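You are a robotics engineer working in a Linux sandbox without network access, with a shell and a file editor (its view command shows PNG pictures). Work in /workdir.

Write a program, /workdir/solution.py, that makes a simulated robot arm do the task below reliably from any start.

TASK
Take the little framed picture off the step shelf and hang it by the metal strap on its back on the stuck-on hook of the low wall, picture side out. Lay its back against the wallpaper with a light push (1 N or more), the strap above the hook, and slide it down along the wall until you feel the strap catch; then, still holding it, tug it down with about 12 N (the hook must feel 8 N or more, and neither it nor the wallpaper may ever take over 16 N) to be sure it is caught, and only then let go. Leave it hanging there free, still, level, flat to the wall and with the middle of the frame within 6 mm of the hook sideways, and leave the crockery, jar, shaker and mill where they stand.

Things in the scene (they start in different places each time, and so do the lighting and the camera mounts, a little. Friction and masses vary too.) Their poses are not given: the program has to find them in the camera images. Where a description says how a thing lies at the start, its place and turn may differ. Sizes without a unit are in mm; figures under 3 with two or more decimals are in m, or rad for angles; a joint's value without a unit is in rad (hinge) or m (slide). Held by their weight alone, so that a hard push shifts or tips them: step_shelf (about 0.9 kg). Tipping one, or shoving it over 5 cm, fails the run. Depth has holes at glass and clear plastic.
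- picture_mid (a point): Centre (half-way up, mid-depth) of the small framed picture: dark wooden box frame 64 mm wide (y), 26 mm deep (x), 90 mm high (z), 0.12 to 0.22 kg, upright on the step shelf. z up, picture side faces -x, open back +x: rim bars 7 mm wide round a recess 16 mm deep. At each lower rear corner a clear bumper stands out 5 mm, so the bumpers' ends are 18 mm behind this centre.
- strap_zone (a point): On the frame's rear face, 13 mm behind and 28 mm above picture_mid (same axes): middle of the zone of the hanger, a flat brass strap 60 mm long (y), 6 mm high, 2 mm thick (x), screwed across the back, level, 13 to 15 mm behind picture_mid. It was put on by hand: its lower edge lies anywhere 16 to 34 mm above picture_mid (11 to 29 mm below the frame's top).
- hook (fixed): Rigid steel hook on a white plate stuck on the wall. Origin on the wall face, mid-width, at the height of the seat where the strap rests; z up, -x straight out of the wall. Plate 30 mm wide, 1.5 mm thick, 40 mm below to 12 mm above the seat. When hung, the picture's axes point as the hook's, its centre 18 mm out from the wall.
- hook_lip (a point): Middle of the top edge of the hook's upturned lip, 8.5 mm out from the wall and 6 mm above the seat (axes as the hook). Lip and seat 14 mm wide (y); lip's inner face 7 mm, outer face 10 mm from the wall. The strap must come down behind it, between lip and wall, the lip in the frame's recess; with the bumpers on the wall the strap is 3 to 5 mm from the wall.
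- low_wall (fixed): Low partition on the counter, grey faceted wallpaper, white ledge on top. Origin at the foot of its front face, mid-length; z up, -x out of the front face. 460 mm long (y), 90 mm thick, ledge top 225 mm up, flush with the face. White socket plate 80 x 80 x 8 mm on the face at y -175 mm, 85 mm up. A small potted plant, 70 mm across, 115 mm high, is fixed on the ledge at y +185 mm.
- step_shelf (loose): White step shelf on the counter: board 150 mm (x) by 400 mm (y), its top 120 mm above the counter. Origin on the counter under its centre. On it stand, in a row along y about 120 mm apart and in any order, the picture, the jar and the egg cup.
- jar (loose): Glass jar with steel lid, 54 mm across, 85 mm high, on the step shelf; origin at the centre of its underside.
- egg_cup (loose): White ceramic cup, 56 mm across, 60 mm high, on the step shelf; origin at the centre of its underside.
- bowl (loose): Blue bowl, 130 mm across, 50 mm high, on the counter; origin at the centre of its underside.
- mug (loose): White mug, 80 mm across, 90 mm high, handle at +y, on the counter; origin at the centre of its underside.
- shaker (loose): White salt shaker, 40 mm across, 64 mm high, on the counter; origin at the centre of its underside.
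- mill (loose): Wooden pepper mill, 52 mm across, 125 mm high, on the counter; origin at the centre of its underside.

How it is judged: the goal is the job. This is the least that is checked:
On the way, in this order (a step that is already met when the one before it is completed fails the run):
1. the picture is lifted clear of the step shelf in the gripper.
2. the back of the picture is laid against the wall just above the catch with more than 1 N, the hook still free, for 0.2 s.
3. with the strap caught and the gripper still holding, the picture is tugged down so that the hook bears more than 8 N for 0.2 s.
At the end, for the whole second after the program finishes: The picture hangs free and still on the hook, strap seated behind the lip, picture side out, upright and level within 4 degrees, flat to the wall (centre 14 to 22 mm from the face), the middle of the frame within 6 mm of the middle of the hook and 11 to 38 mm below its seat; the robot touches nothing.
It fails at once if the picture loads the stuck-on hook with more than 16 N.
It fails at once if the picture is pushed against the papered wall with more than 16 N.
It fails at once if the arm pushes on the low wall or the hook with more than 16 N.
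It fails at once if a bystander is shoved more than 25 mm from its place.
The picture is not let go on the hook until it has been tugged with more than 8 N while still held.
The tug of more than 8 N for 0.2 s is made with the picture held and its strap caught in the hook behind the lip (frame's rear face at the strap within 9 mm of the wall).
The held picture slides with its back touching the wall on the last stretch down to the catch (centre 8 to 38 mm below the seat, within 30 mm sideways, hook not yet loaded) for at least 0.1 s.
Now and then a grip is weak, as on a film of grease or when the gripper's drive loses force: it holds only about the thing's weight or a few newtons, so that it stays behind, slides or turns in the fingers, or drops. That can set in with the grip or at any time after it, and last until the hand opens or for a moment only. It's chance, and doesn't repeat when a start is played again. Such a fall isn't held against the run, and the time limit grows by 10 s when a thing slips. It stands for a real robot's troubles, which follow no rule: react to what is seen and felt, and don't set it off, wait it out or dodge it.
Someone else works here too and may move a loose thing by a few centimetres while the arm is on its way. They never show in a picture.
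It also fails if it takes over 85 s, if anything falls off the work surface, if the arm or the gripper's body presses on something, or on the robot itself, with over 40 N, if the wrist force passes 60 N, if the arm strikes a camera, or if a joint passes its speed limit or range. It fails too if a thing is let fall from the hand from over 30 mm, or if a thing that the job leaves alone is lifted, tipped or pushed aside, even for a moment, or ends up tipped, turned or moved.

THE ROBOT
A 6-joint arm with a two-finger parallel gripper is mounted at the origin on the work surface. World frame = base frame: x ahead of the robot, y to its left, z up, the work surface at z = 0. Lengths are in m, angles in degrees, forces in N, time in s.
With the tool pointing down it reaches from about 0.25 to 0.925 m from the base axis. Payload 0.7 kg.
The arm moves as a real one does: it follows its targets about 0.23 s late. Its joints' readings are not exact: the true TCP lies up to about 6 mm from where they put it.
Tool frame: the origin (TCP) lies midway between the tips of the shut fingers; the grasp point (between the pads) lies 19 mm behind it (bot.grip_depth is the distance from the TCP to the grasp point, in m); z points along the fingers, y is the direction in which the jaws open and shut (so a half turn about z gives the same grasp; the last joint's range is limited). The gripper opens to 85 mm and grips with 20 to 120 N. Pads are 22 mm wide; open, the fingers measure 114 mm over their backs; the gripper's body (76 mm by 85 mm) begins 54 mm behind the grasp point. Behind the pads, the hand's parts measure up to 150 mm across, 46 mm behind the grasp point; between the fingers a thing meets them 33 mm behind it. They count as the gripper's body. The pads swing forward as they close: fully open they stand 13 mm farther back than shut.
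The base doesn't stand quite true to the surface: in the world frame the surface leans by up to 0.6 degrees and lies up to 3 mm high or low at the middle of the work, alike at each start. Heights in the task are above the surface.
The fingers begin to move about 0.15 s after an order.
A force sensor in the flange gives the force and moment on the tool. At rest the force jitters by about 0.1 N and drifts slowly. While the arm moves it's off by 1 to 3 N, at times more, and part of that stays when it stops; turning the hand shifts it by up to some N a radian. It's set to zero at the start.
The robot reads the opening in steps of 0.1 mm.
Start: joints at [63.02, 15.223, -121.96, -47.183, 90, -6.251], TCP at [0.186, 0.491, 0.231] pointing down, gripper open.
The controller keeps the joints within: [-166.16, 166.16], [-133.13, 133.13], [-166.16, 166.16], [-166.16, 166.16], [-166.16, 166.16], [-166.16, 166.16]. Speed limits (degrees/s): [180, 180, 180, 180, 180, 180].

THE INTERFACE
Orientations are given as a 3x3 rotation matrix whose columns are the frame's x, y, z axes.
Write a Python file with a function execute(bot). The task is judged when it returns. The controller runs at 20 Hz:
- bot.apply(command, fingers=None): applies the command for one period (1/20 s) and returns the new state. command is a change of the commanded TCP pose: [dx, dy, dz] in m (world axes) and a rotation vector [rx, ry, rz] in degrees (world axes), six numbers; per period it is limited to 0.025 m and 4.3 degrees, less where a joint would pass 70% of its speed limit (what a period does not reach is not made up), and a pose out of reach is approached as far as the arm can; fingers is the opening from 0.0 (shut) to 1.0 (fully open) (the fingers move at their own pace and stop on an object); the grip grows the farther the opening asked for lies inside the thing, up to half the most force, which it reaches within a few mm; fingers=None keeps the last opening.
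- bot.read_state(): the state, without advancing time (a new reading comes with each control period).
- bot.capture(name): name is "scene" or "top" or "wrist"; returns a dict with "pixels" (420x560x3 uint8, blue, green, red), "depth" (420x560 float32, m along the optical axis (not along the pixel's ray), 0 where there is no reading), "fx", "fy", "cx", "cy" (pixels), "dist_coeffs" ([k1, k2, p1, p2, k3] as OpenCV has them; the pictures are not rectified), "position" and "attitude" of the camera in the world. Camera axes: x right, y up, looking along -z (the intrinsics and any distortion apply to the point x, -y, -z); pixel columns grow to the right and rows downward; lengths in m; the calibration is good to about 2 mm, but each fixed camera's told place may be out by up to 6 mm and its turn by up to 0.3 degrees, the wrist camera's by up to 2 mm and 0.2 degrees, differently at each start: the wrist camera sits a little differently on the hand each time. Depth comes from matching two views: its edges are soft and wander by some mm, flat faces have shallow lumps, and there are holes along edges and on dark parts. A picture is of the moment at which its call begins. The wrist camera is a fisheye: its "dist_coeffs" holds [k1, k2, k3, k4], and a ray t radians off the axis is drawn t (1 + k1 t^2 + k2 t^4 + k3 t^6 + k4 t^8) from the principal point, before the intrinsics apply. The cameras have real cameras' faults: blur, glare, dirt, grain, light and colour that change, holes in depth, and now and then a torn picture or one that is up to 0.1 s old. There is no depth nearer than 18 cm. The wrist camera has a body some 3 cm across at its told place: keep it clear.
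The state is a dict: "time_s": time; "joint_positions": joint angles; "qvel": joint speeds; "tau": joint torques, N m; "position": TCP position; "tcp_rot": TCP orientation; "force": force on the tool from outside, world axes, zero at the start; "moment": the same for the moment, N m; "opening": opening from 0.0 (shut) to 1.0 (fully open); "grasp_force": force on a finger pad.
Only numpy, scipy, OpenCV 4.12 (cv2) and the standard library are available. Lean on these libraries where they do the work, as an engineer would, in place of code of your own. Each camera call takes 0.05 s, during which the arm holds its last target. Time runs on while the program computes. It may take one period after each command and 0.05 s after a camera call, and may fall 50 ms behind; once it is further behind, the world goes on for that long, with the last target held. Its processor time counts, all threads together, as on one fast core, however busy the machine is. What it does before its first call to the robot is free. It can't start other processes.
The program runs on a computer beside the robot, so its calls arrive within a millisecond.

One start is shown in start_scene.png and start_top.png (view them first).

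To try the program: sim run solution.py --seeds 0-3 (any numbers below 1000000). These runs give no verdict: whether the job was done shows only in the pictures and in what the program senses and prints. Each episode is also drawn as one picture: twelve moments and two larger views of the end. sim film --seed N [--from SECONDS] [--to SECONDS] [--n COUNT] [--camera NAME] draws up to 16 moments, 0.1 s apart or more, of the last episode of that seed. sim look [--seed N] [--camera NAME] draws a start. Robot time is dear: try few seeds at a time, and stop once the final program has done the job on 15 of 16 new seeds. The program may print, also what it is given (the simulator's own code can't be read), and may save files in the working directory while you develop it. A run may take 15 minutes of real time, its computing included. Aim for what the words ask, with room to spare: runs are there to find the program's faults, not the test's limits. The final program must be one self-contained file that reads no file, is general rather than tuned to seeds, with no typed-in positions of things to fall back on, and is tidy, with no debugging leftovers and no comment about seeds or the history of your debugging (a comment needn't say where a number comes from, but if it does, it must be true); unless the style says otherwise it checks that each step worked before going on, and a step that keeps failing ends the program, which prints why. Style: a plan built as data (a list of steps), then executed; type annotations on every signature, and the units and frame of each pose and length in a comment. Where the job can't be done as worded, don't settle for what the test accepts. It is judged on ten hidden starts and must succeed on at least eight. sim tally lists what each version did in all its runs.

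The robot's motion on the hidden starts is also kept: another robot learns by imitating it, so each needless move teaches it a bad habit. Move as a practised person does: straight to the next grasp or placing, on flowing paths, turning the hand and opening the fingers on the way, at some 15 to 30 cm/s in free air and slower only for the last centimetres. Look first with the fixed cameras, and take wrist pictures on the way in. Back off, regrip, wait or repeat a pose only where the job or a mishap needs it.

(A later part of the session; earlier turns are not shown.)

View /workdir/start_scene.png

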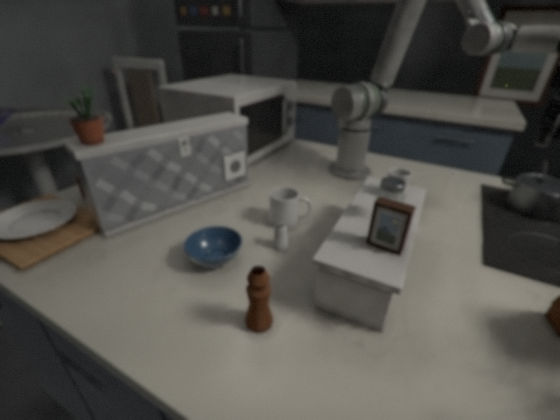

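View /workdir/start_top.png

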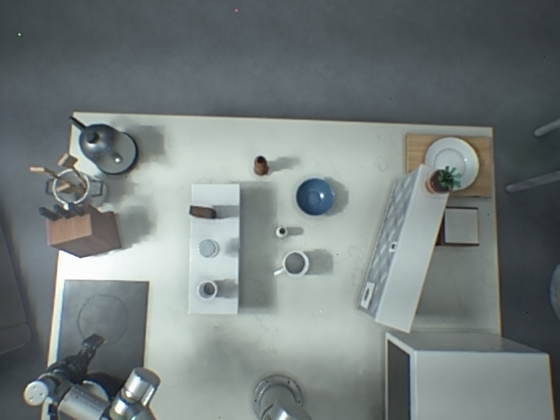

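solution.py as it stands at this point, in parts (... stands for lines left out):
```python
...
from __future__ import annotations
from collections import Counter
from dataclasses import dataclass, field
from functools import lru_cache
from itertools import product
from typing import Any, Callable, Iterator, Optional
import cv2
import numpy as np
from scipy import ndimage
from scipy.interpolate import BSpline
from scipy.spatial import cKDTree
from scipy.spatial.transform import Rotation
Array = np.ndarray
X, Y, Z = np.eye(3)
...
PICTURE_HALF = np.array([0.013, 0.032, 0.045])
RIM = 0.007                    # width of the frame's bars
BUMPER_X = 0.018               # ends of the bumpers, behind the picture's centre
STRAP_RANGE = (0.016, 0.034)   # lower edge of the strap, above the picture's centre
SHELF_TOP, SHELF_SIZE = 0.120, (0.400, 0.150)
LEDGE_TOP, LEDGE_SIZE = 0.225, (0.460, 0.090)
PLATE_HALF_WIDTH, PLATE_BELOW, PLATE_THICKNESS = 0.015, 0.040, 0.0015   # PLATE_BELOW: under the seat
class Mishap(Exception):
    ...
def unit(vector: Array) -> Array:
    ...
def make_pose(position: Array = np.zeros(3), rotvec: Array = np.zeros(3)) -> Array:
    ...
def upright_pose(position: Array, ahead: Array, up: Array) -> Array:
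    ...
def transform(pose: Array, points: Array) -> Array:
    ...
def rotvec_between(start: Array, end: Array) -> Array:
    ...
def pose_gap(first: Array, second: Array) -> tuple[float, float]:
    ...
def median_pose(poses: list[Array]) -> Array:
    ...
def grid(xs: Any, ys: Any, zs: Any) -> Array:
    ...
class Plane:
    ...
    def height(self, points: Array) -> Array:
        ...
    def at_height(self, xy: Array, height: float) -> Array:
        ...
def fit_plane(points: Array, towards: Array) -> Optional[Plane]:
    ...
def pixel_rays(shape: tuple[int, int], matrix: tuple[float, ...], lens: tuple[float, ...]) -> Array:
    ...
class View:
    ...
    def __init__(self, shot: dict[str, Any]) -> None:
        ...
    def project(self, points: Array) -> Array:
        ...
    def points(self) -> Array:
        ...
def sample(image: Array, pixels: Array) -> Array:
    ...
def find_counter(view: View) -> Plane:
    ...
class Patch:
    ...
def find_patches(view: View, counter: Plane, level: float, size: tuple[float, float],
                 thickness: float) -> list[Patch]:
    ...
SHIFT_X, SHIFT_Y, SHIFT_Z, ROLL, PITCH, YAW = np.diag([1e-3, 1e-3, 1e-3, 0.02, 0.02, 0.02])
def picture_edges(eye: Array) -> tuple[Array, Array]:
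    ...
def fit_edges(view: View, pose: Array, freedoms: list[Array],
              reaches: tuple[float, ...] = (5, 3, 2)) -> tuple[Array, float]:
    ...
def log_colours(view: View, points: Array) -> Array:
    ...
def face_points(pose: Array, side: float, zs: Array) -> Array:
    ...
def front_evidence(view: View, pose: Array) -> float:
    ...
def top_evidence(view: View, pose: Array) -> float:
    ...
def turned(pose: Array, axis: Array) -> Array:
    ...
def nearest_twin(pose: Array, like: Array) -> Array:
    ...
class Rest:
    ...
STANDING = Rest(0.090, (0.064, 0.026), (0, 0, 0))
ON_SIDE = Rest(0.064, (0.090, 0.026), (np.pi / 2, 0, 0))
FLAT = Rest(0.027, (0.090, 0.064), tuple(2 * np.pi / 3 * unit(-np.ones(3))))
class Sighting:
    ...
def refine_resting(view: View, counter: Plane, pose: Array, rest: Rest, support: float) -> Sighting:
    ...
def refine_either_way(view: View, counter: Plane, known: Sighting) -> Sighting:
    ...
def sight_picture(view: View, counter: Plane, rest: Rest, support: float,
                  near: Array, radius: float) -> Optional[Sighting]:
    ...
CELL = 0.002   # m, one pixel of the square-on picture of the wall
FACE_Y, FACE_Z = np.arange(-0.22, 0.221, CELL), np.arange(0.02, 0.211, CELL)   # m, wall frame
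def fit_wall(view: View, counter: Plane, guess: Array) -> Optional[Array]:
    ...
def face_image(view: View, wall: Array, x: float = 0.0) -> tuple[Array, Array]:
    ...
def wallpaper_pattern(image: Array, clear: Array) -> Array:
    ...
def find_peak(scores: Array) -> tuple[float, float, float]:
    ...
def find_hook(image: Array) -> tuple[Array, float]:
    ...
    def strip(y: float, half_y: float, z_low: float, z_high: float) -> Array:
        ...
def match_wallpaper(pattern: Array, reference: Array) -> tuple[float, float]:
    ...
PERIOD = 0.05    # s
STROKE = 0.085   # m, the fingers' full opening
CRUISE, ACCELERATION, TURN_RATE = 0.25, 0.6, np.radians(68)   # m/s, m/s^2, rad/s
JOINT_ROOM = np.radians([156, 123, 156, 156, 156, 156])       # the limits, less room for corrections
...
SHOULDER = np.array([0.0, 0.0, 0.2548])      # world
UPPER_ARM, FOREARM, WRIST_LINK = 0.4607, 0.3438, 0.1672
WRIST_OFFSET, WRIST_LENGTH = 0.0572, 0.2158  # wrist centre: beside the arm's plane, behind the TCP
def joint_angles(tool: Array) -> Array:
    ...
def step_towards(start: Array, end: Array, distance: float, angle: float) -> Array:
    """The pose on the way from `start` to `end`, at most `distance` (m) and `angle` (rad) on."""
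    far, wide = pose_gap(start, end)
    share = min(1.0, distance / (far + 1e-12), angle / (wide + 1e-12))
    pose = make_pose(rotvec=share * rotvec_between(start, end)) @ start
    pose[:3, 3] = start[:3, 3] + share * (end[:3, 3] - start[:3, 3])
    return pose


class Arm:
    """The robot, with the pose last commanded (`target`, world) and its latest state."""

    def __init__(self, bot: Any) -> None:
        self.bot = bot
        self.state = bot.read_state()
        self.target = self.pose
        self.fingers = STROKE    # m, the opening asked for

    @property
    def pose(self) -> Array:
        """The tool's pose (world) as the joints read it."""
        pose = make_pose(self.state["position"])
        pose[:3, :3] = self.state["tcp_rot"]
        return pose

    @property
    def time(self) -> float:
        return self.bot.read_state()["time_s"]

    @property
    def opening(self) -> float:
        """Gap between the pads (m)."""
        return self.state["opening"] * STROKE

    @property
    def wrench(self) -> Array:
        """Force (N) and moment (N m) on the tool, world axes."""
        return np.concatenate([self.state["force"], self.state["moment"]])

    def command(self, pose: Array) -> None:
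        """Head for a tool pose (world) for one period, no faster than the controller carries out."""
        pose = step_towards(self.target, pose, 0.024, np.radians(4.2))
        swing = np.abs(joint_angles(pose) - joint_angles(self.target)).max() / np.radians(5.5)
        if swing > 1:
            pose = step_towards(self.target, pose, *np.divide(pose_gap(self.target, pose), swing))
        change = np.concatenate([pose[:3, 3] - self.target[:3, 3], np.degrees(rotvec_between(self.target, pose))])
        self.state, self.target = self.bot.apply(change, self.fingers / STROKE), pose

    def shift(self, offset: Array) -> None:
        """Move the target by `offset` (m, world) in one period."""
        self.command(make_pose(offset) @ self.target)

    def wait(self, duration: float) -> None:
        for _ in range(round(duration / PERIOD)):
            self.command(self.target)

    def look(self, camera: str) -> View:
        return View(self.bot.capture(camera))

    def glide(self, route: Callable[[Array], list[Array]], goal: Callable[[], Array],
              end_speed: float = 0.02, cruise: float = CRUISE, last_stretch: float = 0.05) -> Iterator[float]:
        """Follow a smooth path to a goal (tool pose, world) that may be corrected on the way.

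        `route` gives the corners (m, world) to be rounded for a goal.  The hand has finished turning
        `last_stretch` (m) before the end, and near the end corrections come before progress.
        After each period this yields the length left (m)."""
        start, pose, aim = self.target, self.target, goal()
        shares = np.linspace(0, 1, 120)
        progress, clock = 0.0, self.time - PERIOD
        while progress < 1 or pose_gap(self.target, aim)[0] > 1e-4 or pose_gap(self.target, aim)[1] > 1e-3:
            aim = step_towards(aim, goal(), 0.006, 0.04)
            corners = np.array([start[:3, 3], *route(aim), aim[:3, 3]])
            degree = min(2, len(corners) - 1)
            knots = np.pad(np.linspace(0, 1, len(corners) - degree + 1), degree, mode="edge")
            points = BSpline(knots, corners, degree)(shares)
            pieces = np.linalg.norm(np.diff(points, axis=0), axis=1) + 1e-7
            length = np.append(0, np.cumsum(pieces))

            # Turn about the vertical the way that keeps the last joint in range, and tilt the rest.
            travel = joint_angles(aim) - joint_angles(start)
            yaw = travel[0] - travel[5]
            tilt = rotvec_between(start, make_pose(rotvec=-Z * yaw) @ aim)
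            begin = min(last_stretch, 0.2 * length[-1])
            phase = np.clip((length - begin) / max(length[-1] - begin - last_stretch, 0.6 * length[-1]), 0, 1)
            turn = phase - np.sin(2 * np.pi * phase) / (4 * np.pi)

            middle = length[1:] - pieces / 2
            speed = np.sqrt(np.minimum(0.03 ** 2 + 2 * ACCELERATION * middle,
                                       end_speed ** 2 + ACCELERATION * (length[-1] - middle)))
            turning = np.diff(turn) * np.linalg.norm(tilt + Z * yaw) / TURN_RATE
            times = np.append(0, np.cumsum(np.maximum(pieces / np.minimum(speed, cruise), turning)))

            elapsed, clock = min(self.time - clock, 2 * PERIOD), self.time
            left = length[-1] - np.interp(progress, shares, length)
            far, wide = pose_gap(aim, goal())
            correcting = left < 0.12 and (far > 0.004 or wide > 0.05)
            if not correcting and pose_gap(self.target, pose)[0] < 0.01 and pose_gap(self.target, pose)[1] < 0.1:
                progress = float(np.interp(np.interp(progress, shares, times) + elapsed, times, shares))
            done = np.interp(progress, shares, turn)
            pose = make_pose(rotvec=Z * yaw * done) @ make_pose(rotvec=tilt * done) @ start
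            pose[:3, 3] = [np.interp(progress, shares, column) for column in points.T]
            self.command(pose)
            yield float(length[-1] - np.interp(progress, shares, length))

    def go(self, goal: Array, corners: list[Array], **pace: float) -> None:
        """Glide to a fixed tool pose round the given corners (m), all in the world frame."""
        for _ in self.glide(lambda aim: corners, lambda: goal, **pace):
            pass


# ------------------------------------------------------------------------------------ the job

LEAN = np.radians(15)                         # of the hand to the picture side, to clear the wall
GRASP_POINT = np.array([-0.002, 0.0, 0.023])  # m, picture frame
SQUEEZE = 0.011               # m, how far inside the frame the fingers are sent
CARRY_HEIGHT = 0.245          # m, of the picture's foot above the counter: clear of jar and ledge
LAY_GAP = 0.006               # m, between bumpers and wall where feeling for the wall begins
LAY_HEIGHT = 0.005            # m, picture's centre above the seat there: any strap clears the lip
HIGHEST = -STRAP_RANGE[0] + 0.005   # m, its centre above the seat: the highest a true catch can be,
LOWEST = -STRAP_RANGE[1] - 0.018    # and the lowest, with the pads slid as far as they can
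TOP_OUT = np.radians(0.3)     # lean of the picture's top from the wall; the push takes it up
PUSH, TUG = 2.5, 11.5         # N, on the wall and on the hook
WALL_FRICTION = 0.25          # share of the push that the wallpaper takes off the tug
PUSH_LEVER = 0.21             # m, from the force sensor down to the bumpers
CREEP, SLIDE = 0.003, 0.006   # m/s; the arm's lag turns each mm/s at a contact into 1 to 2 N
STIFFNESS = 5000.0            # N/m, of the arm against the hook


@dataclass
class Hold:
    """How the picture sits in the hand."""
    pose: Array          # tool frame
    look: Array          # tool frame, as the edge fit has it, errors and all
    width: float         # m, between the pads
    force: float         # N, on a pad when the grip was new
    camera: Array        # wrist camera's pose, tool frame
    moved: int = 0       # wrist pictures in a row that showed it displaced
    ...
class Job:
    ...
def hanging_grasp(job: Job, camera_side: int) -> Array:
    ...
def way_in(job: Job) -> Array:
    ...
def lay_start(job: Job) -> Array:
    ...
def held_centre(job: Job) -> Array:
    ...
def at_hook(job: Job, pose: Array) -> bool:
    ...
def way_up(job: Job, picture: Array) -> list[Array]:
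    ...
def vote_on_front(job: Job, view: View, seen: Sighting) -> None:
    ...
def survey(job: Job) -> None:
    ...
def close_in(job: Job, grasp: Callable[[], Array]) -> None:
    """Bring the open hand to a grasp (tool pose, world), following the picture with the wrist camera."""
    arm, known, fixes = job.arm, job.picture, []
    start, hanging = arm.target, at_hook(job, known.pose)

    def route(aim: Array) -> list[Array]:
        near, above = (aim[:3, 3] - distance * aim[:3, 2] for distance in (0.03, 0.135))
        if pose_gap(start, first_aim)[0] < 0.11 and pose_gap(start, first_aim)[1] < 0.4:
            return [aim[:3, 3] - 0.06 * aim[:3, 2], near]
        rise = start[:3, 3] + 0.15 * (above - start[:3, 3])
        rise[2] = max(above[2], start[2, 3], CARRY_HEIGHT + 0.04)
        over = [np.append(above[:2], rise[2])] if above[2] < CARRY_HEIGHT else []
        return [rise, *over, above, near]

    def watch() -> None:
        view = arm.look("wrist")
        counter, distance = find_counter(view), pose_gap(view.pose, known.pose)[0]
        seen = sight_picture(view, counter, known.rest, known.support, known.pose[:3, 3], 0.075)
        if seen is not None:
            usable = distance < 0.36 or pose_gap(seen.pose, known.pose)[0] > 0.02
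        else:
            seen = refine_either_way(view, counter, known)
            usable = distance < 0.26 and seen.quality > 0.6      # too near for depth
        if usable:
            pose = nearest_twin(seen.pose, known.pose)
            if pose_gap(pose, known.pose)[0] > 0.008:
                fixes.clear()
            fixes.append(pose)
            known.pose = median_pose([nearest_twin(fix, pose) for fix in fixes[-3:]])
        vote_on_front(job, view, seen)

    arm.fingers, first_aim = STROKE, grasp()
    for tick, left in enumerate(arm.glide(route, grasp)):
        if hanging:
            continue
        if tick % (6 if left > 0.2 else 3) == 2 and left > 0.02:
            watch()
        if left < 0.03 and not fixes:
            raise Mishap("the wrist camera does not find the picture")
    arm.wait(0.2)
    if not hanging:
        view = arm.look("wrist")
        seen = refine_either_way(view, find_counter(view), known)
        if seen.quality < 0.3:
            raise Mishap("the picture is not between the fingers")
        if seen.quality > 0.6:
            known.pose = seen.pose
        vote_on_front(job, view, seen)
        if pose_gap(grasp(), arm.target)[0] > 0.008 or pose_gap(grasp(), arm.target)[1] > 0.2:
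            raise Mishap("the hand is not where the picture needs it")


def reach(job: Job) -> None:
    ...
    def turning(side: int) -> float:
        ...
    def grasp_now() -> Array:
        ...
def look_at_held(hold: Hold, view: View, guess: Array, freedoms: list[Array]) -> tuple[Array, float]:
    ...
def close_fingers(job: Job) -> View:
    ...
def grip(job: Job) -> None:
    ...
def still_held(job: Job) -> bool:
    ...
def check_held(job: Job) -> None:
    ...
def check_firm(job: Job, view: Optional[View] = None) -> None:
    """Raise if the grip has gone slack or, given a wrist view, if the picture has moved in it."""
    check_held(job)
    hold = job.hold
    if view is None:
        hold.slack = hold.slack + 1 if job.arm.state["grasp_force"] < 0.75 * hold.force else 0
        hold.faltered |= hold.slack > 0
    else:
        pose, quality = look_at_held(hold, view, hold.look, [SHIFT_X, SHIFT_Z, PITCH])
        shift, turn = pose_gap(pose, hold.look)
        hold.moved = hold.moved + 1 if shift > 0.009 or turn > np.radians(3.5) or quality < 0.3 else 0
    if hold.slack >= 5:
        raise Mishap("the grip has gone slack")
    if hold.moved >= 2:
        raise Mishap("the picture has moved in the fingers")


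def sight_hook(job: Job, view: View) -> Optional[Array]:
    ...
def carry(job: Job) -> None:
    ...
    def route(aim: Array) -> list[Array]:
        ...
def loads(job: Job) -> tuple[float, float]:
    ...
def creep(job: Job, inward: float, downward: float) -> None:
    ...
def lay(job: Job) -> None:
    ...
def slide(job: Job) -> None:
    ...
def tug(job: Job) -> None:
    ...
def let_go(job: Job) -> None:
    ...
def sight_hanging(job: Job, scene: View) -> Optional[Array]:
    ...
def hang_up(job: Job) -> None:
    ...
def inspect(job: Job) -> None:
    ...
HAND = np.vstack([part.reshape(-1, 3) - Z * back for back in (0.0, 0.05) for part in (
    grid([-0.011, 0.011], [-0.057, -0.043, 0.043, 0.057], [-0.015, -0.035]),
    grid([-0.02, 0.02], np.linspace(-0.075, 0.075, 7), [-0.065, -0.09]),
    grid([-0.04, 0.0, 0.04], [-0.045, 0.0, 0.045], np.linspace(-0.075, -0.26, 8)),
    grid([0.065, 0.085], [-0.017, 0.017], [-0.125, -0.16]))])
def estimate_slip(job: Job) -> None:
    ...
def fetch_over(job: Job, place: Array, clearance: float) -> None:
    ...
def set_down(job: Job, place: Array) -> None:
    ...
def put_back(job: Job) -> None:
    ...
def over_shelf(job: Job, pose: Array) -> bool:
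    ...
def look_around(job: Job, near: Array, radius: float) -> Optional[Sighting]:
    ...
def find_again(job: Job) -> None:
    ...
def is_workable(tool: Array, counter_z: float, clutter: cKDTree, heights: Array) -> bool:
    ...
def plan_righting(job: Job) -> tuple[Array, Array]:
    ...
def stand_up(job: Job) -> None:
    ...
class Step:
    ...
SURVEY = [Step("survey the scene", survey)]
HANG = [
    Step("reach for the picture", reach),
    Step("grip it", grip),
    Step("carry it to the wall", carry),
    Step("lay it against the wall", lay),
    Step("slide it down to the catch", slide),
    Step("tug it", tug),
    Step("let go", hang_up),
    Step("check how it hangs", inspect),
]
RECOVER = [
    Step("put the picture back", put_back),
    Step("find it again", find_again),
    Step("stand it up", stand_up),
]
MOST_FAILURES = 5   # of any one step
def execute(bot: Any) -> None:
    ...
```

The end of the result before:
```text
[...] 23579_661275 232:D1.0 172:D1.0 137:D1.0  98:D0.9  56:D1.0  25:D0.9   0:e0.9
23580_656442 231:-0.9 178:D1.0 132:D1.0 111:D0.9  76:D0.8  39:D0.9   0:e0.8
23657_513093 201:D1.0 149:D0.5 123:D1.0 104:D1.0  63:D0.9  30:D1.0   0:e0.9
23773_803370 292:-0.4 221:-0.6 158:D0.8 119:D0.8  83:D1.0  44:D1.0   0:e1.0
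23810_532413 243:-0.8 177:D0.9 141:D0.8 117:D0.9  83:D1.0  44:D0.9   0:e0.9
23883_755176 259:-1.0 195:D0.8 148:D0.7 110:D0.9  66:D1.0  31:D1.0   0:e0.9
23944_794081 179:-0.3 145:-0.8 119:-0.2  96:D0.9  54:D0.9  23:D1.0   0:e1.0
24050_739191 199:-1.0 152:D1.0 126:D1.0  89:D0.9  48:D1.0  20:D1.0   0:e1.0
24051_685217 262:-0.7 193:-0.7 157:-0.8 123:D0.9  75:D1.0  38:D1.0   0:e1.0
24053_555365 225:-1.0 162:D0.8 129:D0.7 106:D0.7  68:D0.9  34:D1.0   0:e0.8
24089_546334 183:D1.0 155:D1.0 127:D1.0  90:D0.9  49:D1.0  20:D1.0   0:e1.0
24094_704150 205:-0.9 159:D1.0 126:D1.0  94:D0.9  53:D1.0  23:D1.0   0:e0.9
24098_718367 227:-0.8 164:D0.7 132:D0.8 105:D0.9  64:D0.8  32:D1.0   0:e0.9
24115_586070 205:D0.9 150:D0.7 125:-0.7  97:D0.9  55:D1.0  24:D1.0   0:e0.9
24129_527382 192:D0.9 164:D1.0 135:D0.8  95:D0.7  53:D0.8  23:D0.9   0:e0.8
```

```bash
cd /workdir; python3 - <<'E'
s=open('p4.py').read()
s=s.replace('''    start, hanging = arm.target, at_hook(job, known.pose)
''','''    start, first_aim, hanging = arm.target, grasp(), at_hook(job, known.pose)
    last_seen = -np.inf     # s
''').replace("    arm.fingers, first_aim = STROKE, grasp()\n","    arm.fingers = STROKE\n")
s=s.replace("    def watch() -> None:\n",'    def watch() -> bool:\n').replace("        vote_on_front(job, view, seen)\n\n    arm.fingers","        vote_on_front(job, view, seen)\n        return usable\n\n    arm.fingers")
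s=s.replace('''== 2 and left > 0.02:
            watch()
        if left < 0.03 and not fixes:
            raise Mishap("the wrist camera does not find the picture")''','''== 2 and left > 0.02 and watch():
            last_seen = arm.time
        if 0.025 < left < 0.04 and arm.time > last_seen + 0.65:
            raise Mishap("the wrist camera has lost sight of the picture")''')
s=s.replace('''        hold.moved = hold.moved + 1 if shift > 0.009 or turn > np.radians(3.5) or quality < 0.3 else 0
''','''        if quality < 0.3:     # far out of place, or only dazzled
            hold.moved += 0.5
        else:
            hold.moved = hold.moved + 1 if shift > 0.009 or turn > np.radians(3) else 0
''').replace("    moved: int = 0       #","    moved: float = 0.0   #")
open('p4.py','w').write(s)
E
cat p1.py p2.py p3.py p4.py > solution.py; wc -l solution.py; awk 'length>110{print FILENAME":"FNR": "length}' solution.py; sed -n 1,520p solution.py
```

```bash
cd /workdir; sed -n '521,900p' solution.py
```

```bash
cd /workdir; sed -n '901,$p' solution.py
```

```text
1268 solution.py
solution.py:294: 121
solution.py:389: 112
solution.py:453: 112
solution.py:495: 113
solution.py:543: 114
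solution.py:594: 113
solution.py:732: 118
solution.py:742: 119
solution.py:902: 111
solution.py:1162: 112
solution.py:1169: 127
solution.py:1172: 114
solution.py:1193: 113
"""Take the framed picture off the step shelf and hang it on the hook of the low wall.

Conventions: lengths are in m, angles in rad, forces in N and times in s unless a comment says
otherwise.  A pose is a 4x4 matrix whose columns are a frame's axes and origin.  The frames are
  world    the robot's base: x ahead, y left, z up;
  tool     origin at the TCP, z along the fingers, y across the jaws, wrist camera on the +x side;
  picture  origin at its centre, z to its top, +x out of its open back;
  wall     origin on the face at counter height, z up, +x into the wall (the hook has these axes).
"""
from __future__ import annotations

from collections import Counter
from dataclasses import dataclass, field
from functools import lru_cache
from itertools import product
from typing import Any, Callable, Iterator, Optional

import cv2
import numpy as np
from scipy import ndimage
from scipy.interpolate import BSpline
from scipy.spatial import cKDTree
from scipy.spatial.transform import Rotation

Array = np.ndarray
X, Y, Z = np.eye(3)

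# The things (m, each in its own frame).
PICTURE_HALF = np.array([0.013, 0.032, 0.045])
RIM = 0.007                    # width of the frame's bars
BUMPER_X = 0.018               # ends of the bumpers, behind the picture's centre
STRAP_RANGE = (0.016, 0.034)   # lower edge of the strap, above the picture's centre
SHELF_TOP, SHELF_SIZE = 0.120, (0.400, 0.150)
LEDGE_TOP, LEDGE_SIZE = 0.225, (0.460, 0.090)
PLATE_HALF_WIDTH, PLATE_BELOW, PLATE_THICKNESS = 0.015, 0.040, 0.0015   # PLATE_BELOW: under the seat


class Mishap(Exception):
    """A step did not achieve what it is there for."""


# ---------------------------------------------------------------------------------- geometry

def unit(vector: Array) -> Array:
    return vector / np.linalg.norm(vector)


def make_pose(position: Array = np.zeros(3), rotvec: Array = np.zeros(3)) -> Array:
    """Pose from a position (m) and a rotation vector (rad), both in the parent frame."""
    pose = np.eye(4)
    pose[:3, :3], pose[:3, 3] = Rotation.from_rotvec(rotvec).as_matrix(), position
    return pose


def upright_pose(position: Array, ahead: Array, up: Array) -> Array:
    """Pose at `position` (m) with z along `up` and x as near to `ahead` as that allows."""
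    left = unit(np.cross(up, ahead))
    pose = make_pose(position)
    pose[:3, :3] = np.column_stack([np.cross(left, up), left, up])
    return pose


def transform(pose: Array, points: Array) -> Array:
    """Points (m) of the frame `pose`, expressed in its parent frame."""
    return points @ pose[:3, :3].T + pose[:3, 3]


def rotvec_between(start: Array, end: Array) -> Array:
    """Rotation vector (rad, parent frame) that turns the axes of one pose into another's."""
    return Rotation.from_matrix(end[:3, :3] @ start[:3, :3].T).as_rotvec()


def pose_gap(first: Array, second: Array) -> tuple[float, float]:
    """Distance (m) and angle (rad) between two poses."""
    return (float(np.linalg.norm(first[:3, 3] - second[:3, 3])),
            float(np.linalg.norm(rotvec_between(first, second))))


def median_pose(poses: list[Array]) -> Array:
    """Component-wise median of poses that lie close together."""
    turn = np.median([rotvec_between(poses[-1], pose) for pose in poses], axis=0)
    pose = make_pose(rotvec=turn) @ poses[-1]
    pose[:3, 3] = np.median([each[:3, 3] for each in poses], axis=0)
    return pose


def grid(xs: Any, ys: Any, zs: Any) -> Array:
    """All combinations of the coordinates, shaped (len(zs), len(ys), len(xs), 3)."""
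    z, y, x = np.meshgrid(zs, ys, xs, indexing="ij")
    return np.stack([x, y, z], axis=-1)


@dataclass
class Plane:
    point: Array    # m, world
    normal: Array   # unit vector, world

    def height(self, points: Array) -> Array:
        """Signed distance (m) of world points from the plane."""
        return (points - self.point) @ self.normal

    def at_height(self, xy: Array, height: float) -> Array:
        """World point (m) with the given x and y that lies `height` above a level plane."""
        point = np.array([xy[0], xy[1], 0.0])
        return point + Z * (height - self.height(point)) / self.normal[2]


def fit_plane(points: Array, towards: Array) -> Optional[Plane]:
    """Trimmed least-squares plane of world points (m), its normal on the side `towards`."""
    if len(points) < 150:
        return None
    points = points[::1 + len(points) // 3000]
    plane = Plane(np.median(points, axis=0), towards)
    for _ in range(6):
        error = np.abs(plane.height(points))
        kept = points[error <= 2.5 * np.median(error)]
        normal = np.linalg.eigh(np.cov(kept.T))[1][:, 0]
        plane = Plane(kept.mean(axis=0), normal * np.sign(normal @ towards))
    return plane


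# ----------------------------------------------------------------------------------- cameras

@lru_cache(maxsize=8)
def pixel_rays(shape: tuple[int, int], matrix: tuple[float, ...], lens: tuple[float, ...]) -> Array:
    """Each pixel's ray at unit depth (OpenCV camera axes); NaN where it is too oblique to use."""
    pixels = np.indices(shape, dtype=np.float32)[::-1].reshape(2, -1).T.reshape(-1, 1, 2).copy()
    undistort = cv2.fisheye.undistortPoints if len(lens) == 4 else cv2.undistortPoints
    flat = undistort(pixels, np.reshape(matrix, (3, 3)), np.array(lens)).reshape(*shape, 2)
    radius = np.hypot(pixels[:, 0, 0] - matrix[2], pixels[:, 0, 1] - matrix[5]) / matrix[0]
    flat[radius.reshape(shape) > 1.4] = np.nan
    return np.dstack([flat, np.ones(shape, np.float32)])


class View:
    """One camera picture with its geometry."""

    def __init__(self, shot: dict[str, Any]) -> None:
        self.colour = shot["pixels"].astype(np.float32)
        self.blue = self.colour[..., 0].copy()      # the brown frame is darkest in this channel
        self.depth = np.where(shot["depth"] > 0, shot["depth"], np.nan).astype(np.float32)
        self.matrix = np.array([[shot["fx"], 0, shot["cx"]], [0, shot["fy"], shot["cy"]], [0, 0, 1]])
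        self.lens = np.asarray(shot["dist_coeffs"], float)
        self.pose = make_pose(shot["position"])     # OpenCV camera axes in the world
        self.pose[:3, :3] = shot["attitude"] * np.array([1, -1, -1])
        rays = pixel_rays(self.depth.shape, tuple(self.matrix.ravel()), tuple(self.lens))
        self.cloud = cv2.transform(rays * self.depth[..., None], self.pose[:3])   # m, world

    def project(self, points: Array) -> Array:
        """Pixel coordinates of world points (m); those behind the camera land off the picture."""
        local = (points.reshape(-1, 3) - self.pose[:3, 3]) @ self.pose[:3, :3]
        local[:, 2] = np.maximum(local[:, 2], 1e-4)
        if len(self.lens) == 4:
            flat = (local[:, :2] / local[:, 2:])[None]
            pixels = cv2.fisheye.distortPoints(flat, self.matrix, self.lens)
        else:
            pixels = cv2.projectPoints(local, np.zeros(3), np.zeros(3), self.matrix, self.lens)[0]
        return pixels.reshape(*points.shape[:-1], 2)

    def points(self) -> Array:
        """A thinned list of the depth points (m, world)."""
        points = self.cloud[::2, ::2].reshape(-1, 3)
        return points[np.isfinite(points[:, 0])].astype(float)


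def sample(image: Array, pixels: Array) -> Array:
    """Interpolated values of an image at a two-dimensional array of pixel coordinates."""
    return cv2.remap(image, pixels.astype(np.float32), None, cv2.INTER_LINEAR,
                     borderMode=cv2.BORDER_REPLICATE)


def find_counter(view: View) -> Plane:
    """The work surface as this view has it, which takes up the camera's and the arm's errors."""
    points = view.points()
    near = (np.abs(points[:, 2]) < 0.025) & (np.hypot(points[:, 0], points[:, 1]) < 0.9)
    counter = fit_plane(points[near], Z)
    if counter is None:
        raise Mishap("the work surface is not in view")
    return counter


@dataclass
class Patch:
    """A level, roughly rectangular top face."""
    pose: Array      # world; z up, y along the long side
    misfit: float    # m, by how much its size differs from the one sought


def find_patches(view: View, counter: Plane, level: float, size: tuple[float, float],
                 thickness: float) -> list[Patch]:
    """Top faces `level` (m) above the counter, those nearest to `size` (m, long side first) first."""
    row = np.append(counter.normal, -counter.normal @ counter.point - level)[None]
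    slab = np.abs(cv2.transform(view.cloud, row)) < thickness
    joined = cv2.morphologyEx(slab.astype(np.uint8), cv2.MORPH_CLOSE, np.ones((3, 3)))
    labels = cv2.connectedComponents(cv2.morphologyEx(joined, cv2.MORPH_OPEN, np.ones((2, 2))))[1]
    patches = []
    for label, box in enumerate(ndimage.find_objects(labels), 1):
        points = view.cloud[box][(labels[box] == label) & slab[box]]
        if len(points) >= 30:
            centre, sides, degrees = cv2.minAreaRect(points[:, :2].copy())
            yaw = np.radians(degrees + (90 if sides[0] > sides[1] else 0))
            pose = upright_pose(counter.at_height(centre, level),
                                np.array([np.cos(yaw), np.sin(yaw), 0]), counter.normal)
            patches.append(Patch(pose, float(np.abs(np.sort(sides)[::-1] - size).sum())))
    return sorted(patches, key=lambda patch: patch.misfit)


# ------------------------------------------------------------------------ seeing the picture

# Freedoms for the edge fit, each a shift (m) and a turn (rad) of like effect in the picture's frame.
SHIFT_X, SHIFT_Y, SHIFT_Z, ROLL, PITCH, YAW = np.diag([1e-3, 1e-3, 1e-3, 0.02, 0.02, 0.02])


def picture_edges(eye: Array) -> tuple[Array, Array]:
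    """Points on the dark frame's outline as seen from `eye`, and steps from them to its light side.

    All in m in the picture's frame; the inner edge against the white mat counts when it shows."""
    axes, edges = np.eye(3), []     # middle, direction, half length, light side
    for along, sign_a, sign_b in product(range(3), (-1, 1), (-1, 1)):
        face_a, face_b = sign_a * axes[along - 1], sign_b * axes[along - 2]
        middle = (face_a + face_b) * PICTURE_HALF
        if ((eye - middle) @ face_a > 0) != ((eye - middle) @ face_b > 0):
            edges.append((middle, axes[along], PICTURE_HALF[along], face_a + face_b))
    if unit(eye + X * PICTURE_HALF)[0] < -0.3:
        for (across, along), sign in product(((Y, Z), (Z, Y)), (-1, 1)):
            middle = sign * across * (PICTURE_HALF - RIM) - X * PICTURE_HALF
            edges.append((middle, along, along @ PICTURE_HALF - RIM, -sign * across))
    points, steps = [], []
    for middle, along, half, light in edges:
        step = np.cross(along, unit(eye - middle))      # shorter as the edge is foreshortened
        offsets = np.linspace(0.003 - half, half - 0.003, int(half * np.linalg.norm(step) / 0.0015) + 1)
        points.append(middle + np.outer(offsets, along))
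        steps.append(np.tile(1e-3 * unit(step) * np.sign(step @ light), (len(offsets), 1)))
    return np.vstack(points), np.vstack(steps)


def fit_edges(view: View, pose: Array, freedoms: list[Array],
              reaches: tuple[float, ...] = (5, 3, 2)) -> tuple[Array, float]:
    """Refine the picture's pose (world) on its edges, sought within `reaches` pixels in turn.

    Also returns the share of the outline that then lies on a dark-to-light edge."""
    nudges = [make_pose(freedom[:3], freedom[3:]) for freedom in freedoms]
    damping, support = np.diag([0.05] * len(freedoms) + [12.0]), 0.0
    for reach in reaches:
        points, steps = picture_edges(transform(np.linalg.inv(pose), view.pose[:3, 3]))
        variants = [points, points + steps] + [transform(nudge, points) for nudge in nudges]
        pixels, stepped, *nudged = view.project(transform(pose, np.array(variants)))
        normals = stepped - pixels
        normals /= np.linalg.norm(normals, axis=1, keepdims=True) + 1e-9
        jacobian = np.einsum("kni,ni->nk", np.array(nudged) - pixels, normals)
        jacobian = np.column_stack([jacobian, np.ones(len(points))])   # glare eats into dark edges
        offsets = np.arange(-reach - 1, reach + 1.01, 0.25)
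        profiles = sample(view.blue, pixels[:, None] + offsets[:, None] * normals[:, None])
        slopes = ndimage.gaussian_filter1d(np.sqrt(profiles), 2, axis=1, order=1) * 4
        peaks = np.argmax(slopes * np.exp(-0.5 * (offsets / reach) ** 2), axis=1)
        around = np.clip(slopes, 0, None) ** 2 * (np.abs(offsets - offsets[peaks, None]) < 1.1)
        found = around @ offsets / (around.sum(axis=1) + 1e-9)
        strength = np.clip((slopes[np.arange(len(peaks)), peaks] - 0.3) / 0.7, 0, 1)
        change = np.zeros(jacobian.shape[1])
        for scale in (reach, reach / 2, reach / 4, reach / 4):
            weights = strength / (1 + ((found - jacobian @ change) / scale) ** 2) ** 2
            change = np.linalg.solve(jacobian.T @ (weights[:, None] * jacobian) + damping,
                                     jacobian.T @ (weights * found))
        change[-1] = np.clip(change[-1], -1, 1)
        twist = change[:-1] @ np.array(freedoms)
        pose = pose @ make_pose(twist[:3], twist[3:])
        support = float(np.mean(strength * (np.abs(found - jacobian @ change) < 0.8)))
    return pose, support


def log_colours(view: View, points: Array) -> Array:
    """Rows of log blue, green and red at world points (m)."""
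    return np.log(sample(view.colour, view.project(points.reshape(1, -1, 3)))[0] + 5)


def face_points(pose: Array, side: float, zs: Array) -> Array:
    """World points (m) inside the rim of the back (`side` 1) or front (-1), at picture heights `zs` (m)."""
    return transform(pose, grid([side * PICTURE_HALF[0]], np.linspace(-0.021, 0.021, 9), zs).reshape(-1, 3))


def front_evidence(view: View, pose: Array) -> float:
    """From 1 if the picture side is where `pose` (world) has it to -1 if it is opposite.

    The picture side is as neutral in colour as the white surroundings; the back is brown, or
    no lighter than the wood."""
    eye = transform(np.linalg.inv(pose), view.pose[:3, 3])
    side = np.sign(eye[0])
    points = face_points(pose, side, np.linspace(-0.034, 0.034, 13))
    pixels = view.project(points[None]).astype(np.float32)
    unhidden = np.mean(np.linalg.norm(sample(view.cloud, pixels)[0] - pose[:3, 3], axis=1) < 0.06)
    if unhidden < 0.6 and np.linalg.norm(eye) > 0.24:     # nearer than that there is no depth to tell
        return 0.0
    angles = np.linspace(0, 2 * np.pi, 40)
    around = log_colours(view, pose[:3, 3] + 0.06 * np.column_stack([np.cos(angles), np.sin(angles), np.full(40, -0.7)]))
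    white = np.median(around[np.argsort(around.sum(axis=1))[20:]], axis=0)
    face = log_colours(view, points) - white
    brown = np.median(face[:, 2] - face[:, 0])
    up = np.round(pose[2, :3])      # picture frame; the bar that faces the sky shows the wood's colour
    bar = (np.outer(np.linspace(-0.024, 0.024, 20), Z if up[0] or up[1] else Y)
           + up * PICTURE_HALF + Y * abs(up[0]) * (PICTURE_HALF[1] - RIM / 2))
    wood = np.median(log_colours(view, transform(pose, bar)) - white, axis=0)
    dark = max(wood[0] + 0.3 - np.percentile(face[:, 0], 60), 0.0)
    breadth = min(cv2.minAreaRect(pixels[0])[1])          # pixels
    return float(-side * np.clip((0.13 - brown - 0.6 * dark) / 0.1, -1, 1) * np.clip((breadth - 2) / 6, 0, 1))


def top_evidence(view: View, pose: Array) -> float:
    """Positive if the picture's top is where `pose` (world) has it, negative if it is opposite.

    From the front the painted sky is bluer than the ground; from behind the strap spans the recess,
    and the clear bumpers leave holes in the depth."""
    eye = transform(np.linalg.inv(pose), view.pose[:3, 3])
    facing = unit(eye)[0]
    if facing < 0:
        sky, ground = (log_colours(view, face_points(pose, -1, sign * np.linspace(0.016, 0.026, 5)))
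                       for sign in (1, -1))
        return float(-facing * np.clip((np.median(sky[:, 0]) - np.median(ground[:, 0])) / 0.3, -1, 1))
    local = transform(np.linalg.inv(pose), view.cloud.reshape(-1, 3))
    local = local[(np.abs(local[:, 0] - 0.013) < 0.007) & (np.abs(local[:, 1]) < 0.018)]
    upper, lower = (np.sum(np.abs(local[:, 2] - z) < 0.010) for z in (0.025, -0.025))
    spots = [grid([0.016], [-0.030, -0.027, 0.027, 0.030], sign * np.array([0.038, 0.041, 0.044]))[:, :, 0]
             for sign in (1, -1)]
    holes = [np.mean(np.isnan(sample(view.depth, view.project(transform(pose, each))))) for each in spots]
    return float(facing * ((upper - lower) / (upper + lower + 10) + holes[1] - holes[0]))


def turned(pose: Array, axis: Array) -> Array:
    """The pose after half a turn about one of its own axes."""
    return pose @ make_pose(rotvec=axis * np.pi)


def nearest_twin(pose: Array, like: Array) -> Array:
    """Of the four poses in which the frame fills the same space, the one most like `like`."""
    return min([pose] + [turned(pose, axis) for axis in (X, Y, Z)], key=lambda twin: pose_gap(twin, like)[1])


@dataclass(frozen=True)
class Rest:
    """A way for the picture to rest on a level support."""
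    height: float                    # m, of its top face above the support
    footprint: tuple[float, float]   # m, of that face, long side first
    turn: tuple[float, float, float]  # rad, rotation vector from the face's axes to the picture's


STANDING = Rest(0.090, (0.064, 0.026), (0, 0, 0))
ON_SIDE = Rest(0.064, (0.090, 0.026), (np.pi / 2, 0, 0))
FLAT = Rest(0.027, (0.090, 0.064), tuple(2 * np.pi / 3 * unit(-np.ones(3))))


@dataclass
class Sighting:
    pose: Array      # world
    rest: Rest
    support: float   # m, height above the counter of what it rests on
    quality: float   # share of the outline found in the picture, less the misfit of its size


def refine_resting(view: View, counter: Plane, pose: Array, rest: Rest, support: float) -> Sighting:
    """Fit a resting picture on its edges from `pose` (world), keeping it level and on its support."""
    vertical = int(np.argmax(np.abs(pose[2, :3])))
    pose, quality = fit_edges(view, pose, [SHIFT_X, SHIFT_Y, SHIFT_Z, (ROLL, PITCH, YAW)[vertical]], (3, 2))
    axis = pose[:3, vertical] * np.sign(pose[2, vertical])
    level = make_pose(rotvec=np.cross(axis, counter.normal)) @ pose
    eye, height = view.pose[:3, 3], support + rest.height - PICTURE_HALF[vertical]
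    ray = pose[:3, 3] - eye       # the edges fix this direction well, and the support fixes the distance
    level[:3, 3] = eye + ray * (height - counter.height(eye)) / (ray @ counter.normal)
    return Sighting(level, rest, support, quality)


def refine_either_way(view: View, counter: Plane, known: Sighting) -> Sighting:
    """Like refine_resting, without trusting which side of the known pose is the front."""
    seen = max((refine_resting(view, counter, pose, known.rest, known.support)
                for pose in (known.pose, turned(known.pose, Z))), key=lambda each: each.quality)
    seen.pose = nearest_twin(seen.pose, known.pose)
    return seen


def sight_picture(view: View, counter: Plane, rest: Rest, support: float,
                  near: Array, radius: float) -> Optional[Sighting]:
    """The picture resting in this way within `radius` (m) of `near` (m, world), if the view shows it."""
    sightings = []
    for patch in find_patches(view, counter, support + rest.height, rest.footprint, 0.010):
        if patch.misfit < 0.025 and np.linalg.norm(patch.pose[:2, 3] - near[:2]) < radius:
            pose = patch.pose @ make_pose(-Z * min(rest.height / 2, rest.height - 0.013), np.array(rest.turn))
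            if front_evidence(view, pose) < 0:
                pose = turned(pose, Z)
            sightings.append(refine_resting(view, counter, pose, rest, support))
            sightings[-1].quality -= 10 * patch.misfit
    return max((each for each in sightings if each.quality > 0.35), key=lambda each: each.quality, default=None)


# --------------------------------------------------------------------------- seeing the wall

CELL = 0.002   # m, one pixel of the square-on picture of the wall
FACE_Y, FACE_Z = np.arange(-0.22, 0.221, CELL), np.arange(0.02, 0.211, CELL)   # m, wall frame


def fit_wall(view: View, counter: Plane, guess: Array) -> Optional[Array]:
    """The wall's pose (world) from this view's depth; its place along the wall stays as guessed."""
    points = view.points()
    local = transform(np.linalg.inv(guess), points)
    inside = ((np.abs(local[:, 0]) < 0.025) & (local[:, 1] > -0.125) & (local[:, 1] < 0.21)
              & (local[:, 2] > 0.03) & (local[:, 2] < 0.20))    # clear of socket, foot and ledge
    face = fit_plane(points[inside], guess[:3, 0])
    if face is None or face.normal @ guess[:3, 0] < np.cos(0.1):
        return None
    wall = upright_pose(guess[:3, 3], face.normal, counter.normal)
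    wall[:3, 3] += wall[:3, 0] * (wall[:3, 0] @ (face.point - wall[:3, 3]))
    wall[:3, 3] -= counter.normal * counter.height(wall[:3, 3])
    return wall


def face_image(view: View, wall: Array, x: float = 0.0) -> tuple[Array, Array]:
    """Square-on log brightness of the wall at depth `x` (m, wall frame), and where it is in sight.

    Rows follow FACE_Z and columns FACE_Y."""
    pixels = view.project(transform(wall, grid([x], FACE_Y, FACE_Z)[:, :, 0]))
    image = np.log(sample(view.colour, pixels).mean(axis=2) + 5)
    off_face = np.abs((sample(view.cloud, pixels) - wall[:3, 3]) @ wall[:3, 0])
    clear = cv2.morphologyEx((off_face < 0.005).astype(np.uint8), cv2.MORPH_CLOSE, np.ones((5, 5)))
    return image, cv2.erode(clear, np.ones((5, 5))) > 0


def wallpaper_pattern(image: Array, clear: Array) -> Array:
    """The facets of a face image without its shading; zero where the face is hidden."""
    weight = clear.astype(np.float32)
    fine, coarse = (cv2.GaussianBlur(image * weight, (0, 0), sigma)
                    / (cv2.GaussianBlur(weight, (0, 0), sigma) + 1e-6) for sigma in (1.2, 5))
    pattern = (fine - coarse) * weight
    limit = 2 * np.sqrt(np.sum(pattern ** 2) / (weight.sum() + 1)) + 1e-6
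    return np.clip(pattern / limit, -1, 1).astype(np.float32)


def find_peak(scores: Array) -> tuple[float, float, float]:
    """Row and column of the highest score, to a fraction of a pixel, and that score."""
    row, column = np.array(np.unravel_index(np.argmax(scores[1:-1, 1:-1]), scores[1:-1, 1:-1].shape)) + 1
    lines = scores[row - 1:row + 2, column], scores[row, column - 1:column + 2]
    down, across = (np.clip((a - c) / (2 * (a - 2 * b + c) - 1e-9), -1, 1) for a, b, c in lines)
    return row + down, column + across, float(scores[row, column])


def find_hook(image: Array) -> tuple[Array, float]:
    """The hook's origin (m, wall frame) from its white plate in a face image, and the contrast."""
    def strip(y: float, half_y: float, z_low: float, z_high: float) -> Array:
        """Mean brightness of a rectangle (m) about each possible place of the hook's origin."""
        ys, zs = np.arange(-14, 15) * CELL, np.arange(-26, 27) * CELL
        kernel = np.outer((zs >= z_low) & (zs <= z_high), np.abs(ys - y) <= half_y).astype(np.float32)
        return cv2.filter2D(image, -1, kernel / kernel.sum(), borderType=cv2.BORDER_REPLICATE)

    edge, low = PLATE_HALF_WIDTH, -PLATE_BELOW
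    sides = [strip(sign * (edge - 0.004), 0.0035, low + 0.003, -0.007)
             - strip(sign * (edge + 0.004), 0.0035, low + 0.003, -0.007) for sign in (-1, 1)]
    bottom = strip(0, edge - 0.002, low + 0.001, low + 0.007) - strip(0, edge - 0.002, low - 0.007, low - 0.001)
    scores = np.cbrt(np.prod(np.clip([*sides, bottom], 0, None), axis=0))
    scores[FACE_Z < 0.1] = 0
    row, column, contrast = find_peak(scores)
    return np.array([0, FACE_Y[0] + column * CELL, FACE_Z[0] + row * CELL]), contrast


def match_wallpaper(pattern: Array, reference: Array) -> tuple[float, float]:
    """How far (m, along the wall's y) the pattern lies from the reference, and how well it agrees."""
    rows, columns = 5, 12
    padded = np.pad(reference, ((rows, rows), (columns, columns)))
    overlap = cv2.matchTemplate(padded ** 2, (pattern != 0).astype(np.float32), cv2.TM_CCORR)
    scores = cv2.matchTemplate(padded, pattern, cv2.TM_CCORR)
    _, column, agreement = find_peak(scores / np.sqrt(np.abs(overlap) * np.sum(pattern ** 2) + 1.0))
    return (columns - column) * CELL, agreement


# ----------------------------------------------------------------------------------- the arm

PERIOD = 0.05    # s
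STROKE = 0.085   # m, the fingers' full opening
CRUISE, ACCELERATION, TURN_RATE = 0.25, 0.6, np.radians(68)   # m/s, m/s^2, rad/s
JOINT_ROOM = np.radians([156, 123, 156, 156, 156, 156])       # the limits, less room for corrections

# The links (m), fitted to the robot's own readings of joints and TCP.
SHOULDER = np.array([0.0, 0.0, 0.2548])      # world
UPPER_ARM, FOREARM, WRIST_LINK = 0.4607, 0.3438, 0.1672
WRIST_OFFSET, WRIST_LENGTH = 0.0572, 0.2158  # wrist centre: beside the arm's plane, behind the TCP


def joint_angles(tool: Array) -> Array:
    """The six joint angles (rad) for a tool pose (world), with the elbow up."""
    wrist = tool[:3, 3] - WRIST_LENGTH * tool[:3, 2] - SHOULDER
    base = np.arctan2(wrist[1], wrist[0]) - np.arcsin(WRIST_OFFSET / np.hypot(wrist[0], wrist[1]))
    outward, across = np.array([np.cos(base), np.sin(base), 0]), np.array([-np.sin(base), np.cos(base), 0])
    link = unit(np.cross(tool[:3, 2], across))
    end = wrist - WRIST_LINK * link
    span = np.hypot(end @ outward, end[2])
    bend = np.arccos(np.clip((span ** 2 - UPPER_ARM ** 2 - FOREARM ** 2) / (2 * UPPER_ARM * FOREARM), -1, 1))
    shoulder = (np.arctan2(end @ outward, end[2])
                - np.arctan2(FOREARM * np.sin(bend), UPPER_ARM + FOREARM * np.cos(bend)))
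    return np.array([base, shoulder, -bend, np.arctan2(link @ outward, link[2]) - shoulder - bend,
                     np.arccos(-across @ tool[:3, 2]), -np.arctan2(across @ tool[:3, 0], -across @ tool[:3, 1])])


def step_towards(start: Array, end: Array, distance: float, angle: float) -> Array:
    """The pose on the way from `start` to `end`, at most `distance` (m) and `angle` (rad) on."""
    far, wide = pose_gap(start, end)
    share = min(1.0, distance / (far + 1e-12), angle / (wide + 1e-12))
    pose = make_pose(rotvec=share * rotvec_between(start, end)) @ start
    pose[:3, 3] = start[:3, 3] + share * (end[:3, 3] - start[:3, 3])
    return pose


class Arm:
    """The robot, with the pose last commanded (`target`, world) and its latest state."""

    def __init__(self, bot: Any) -> None:
        self.bot = bot
        self.state = bot.read_state()
        self.target = self.pose
        self.fingers = STROKE    # m, the opening asked for

    @property
    def pose(self) -> Array:
        """The tool's pose (world) as the joints read it."""
        pose = make_pose(self.state["position"])
        pose[:3, :3] = self.state["tcp_rot"]
```

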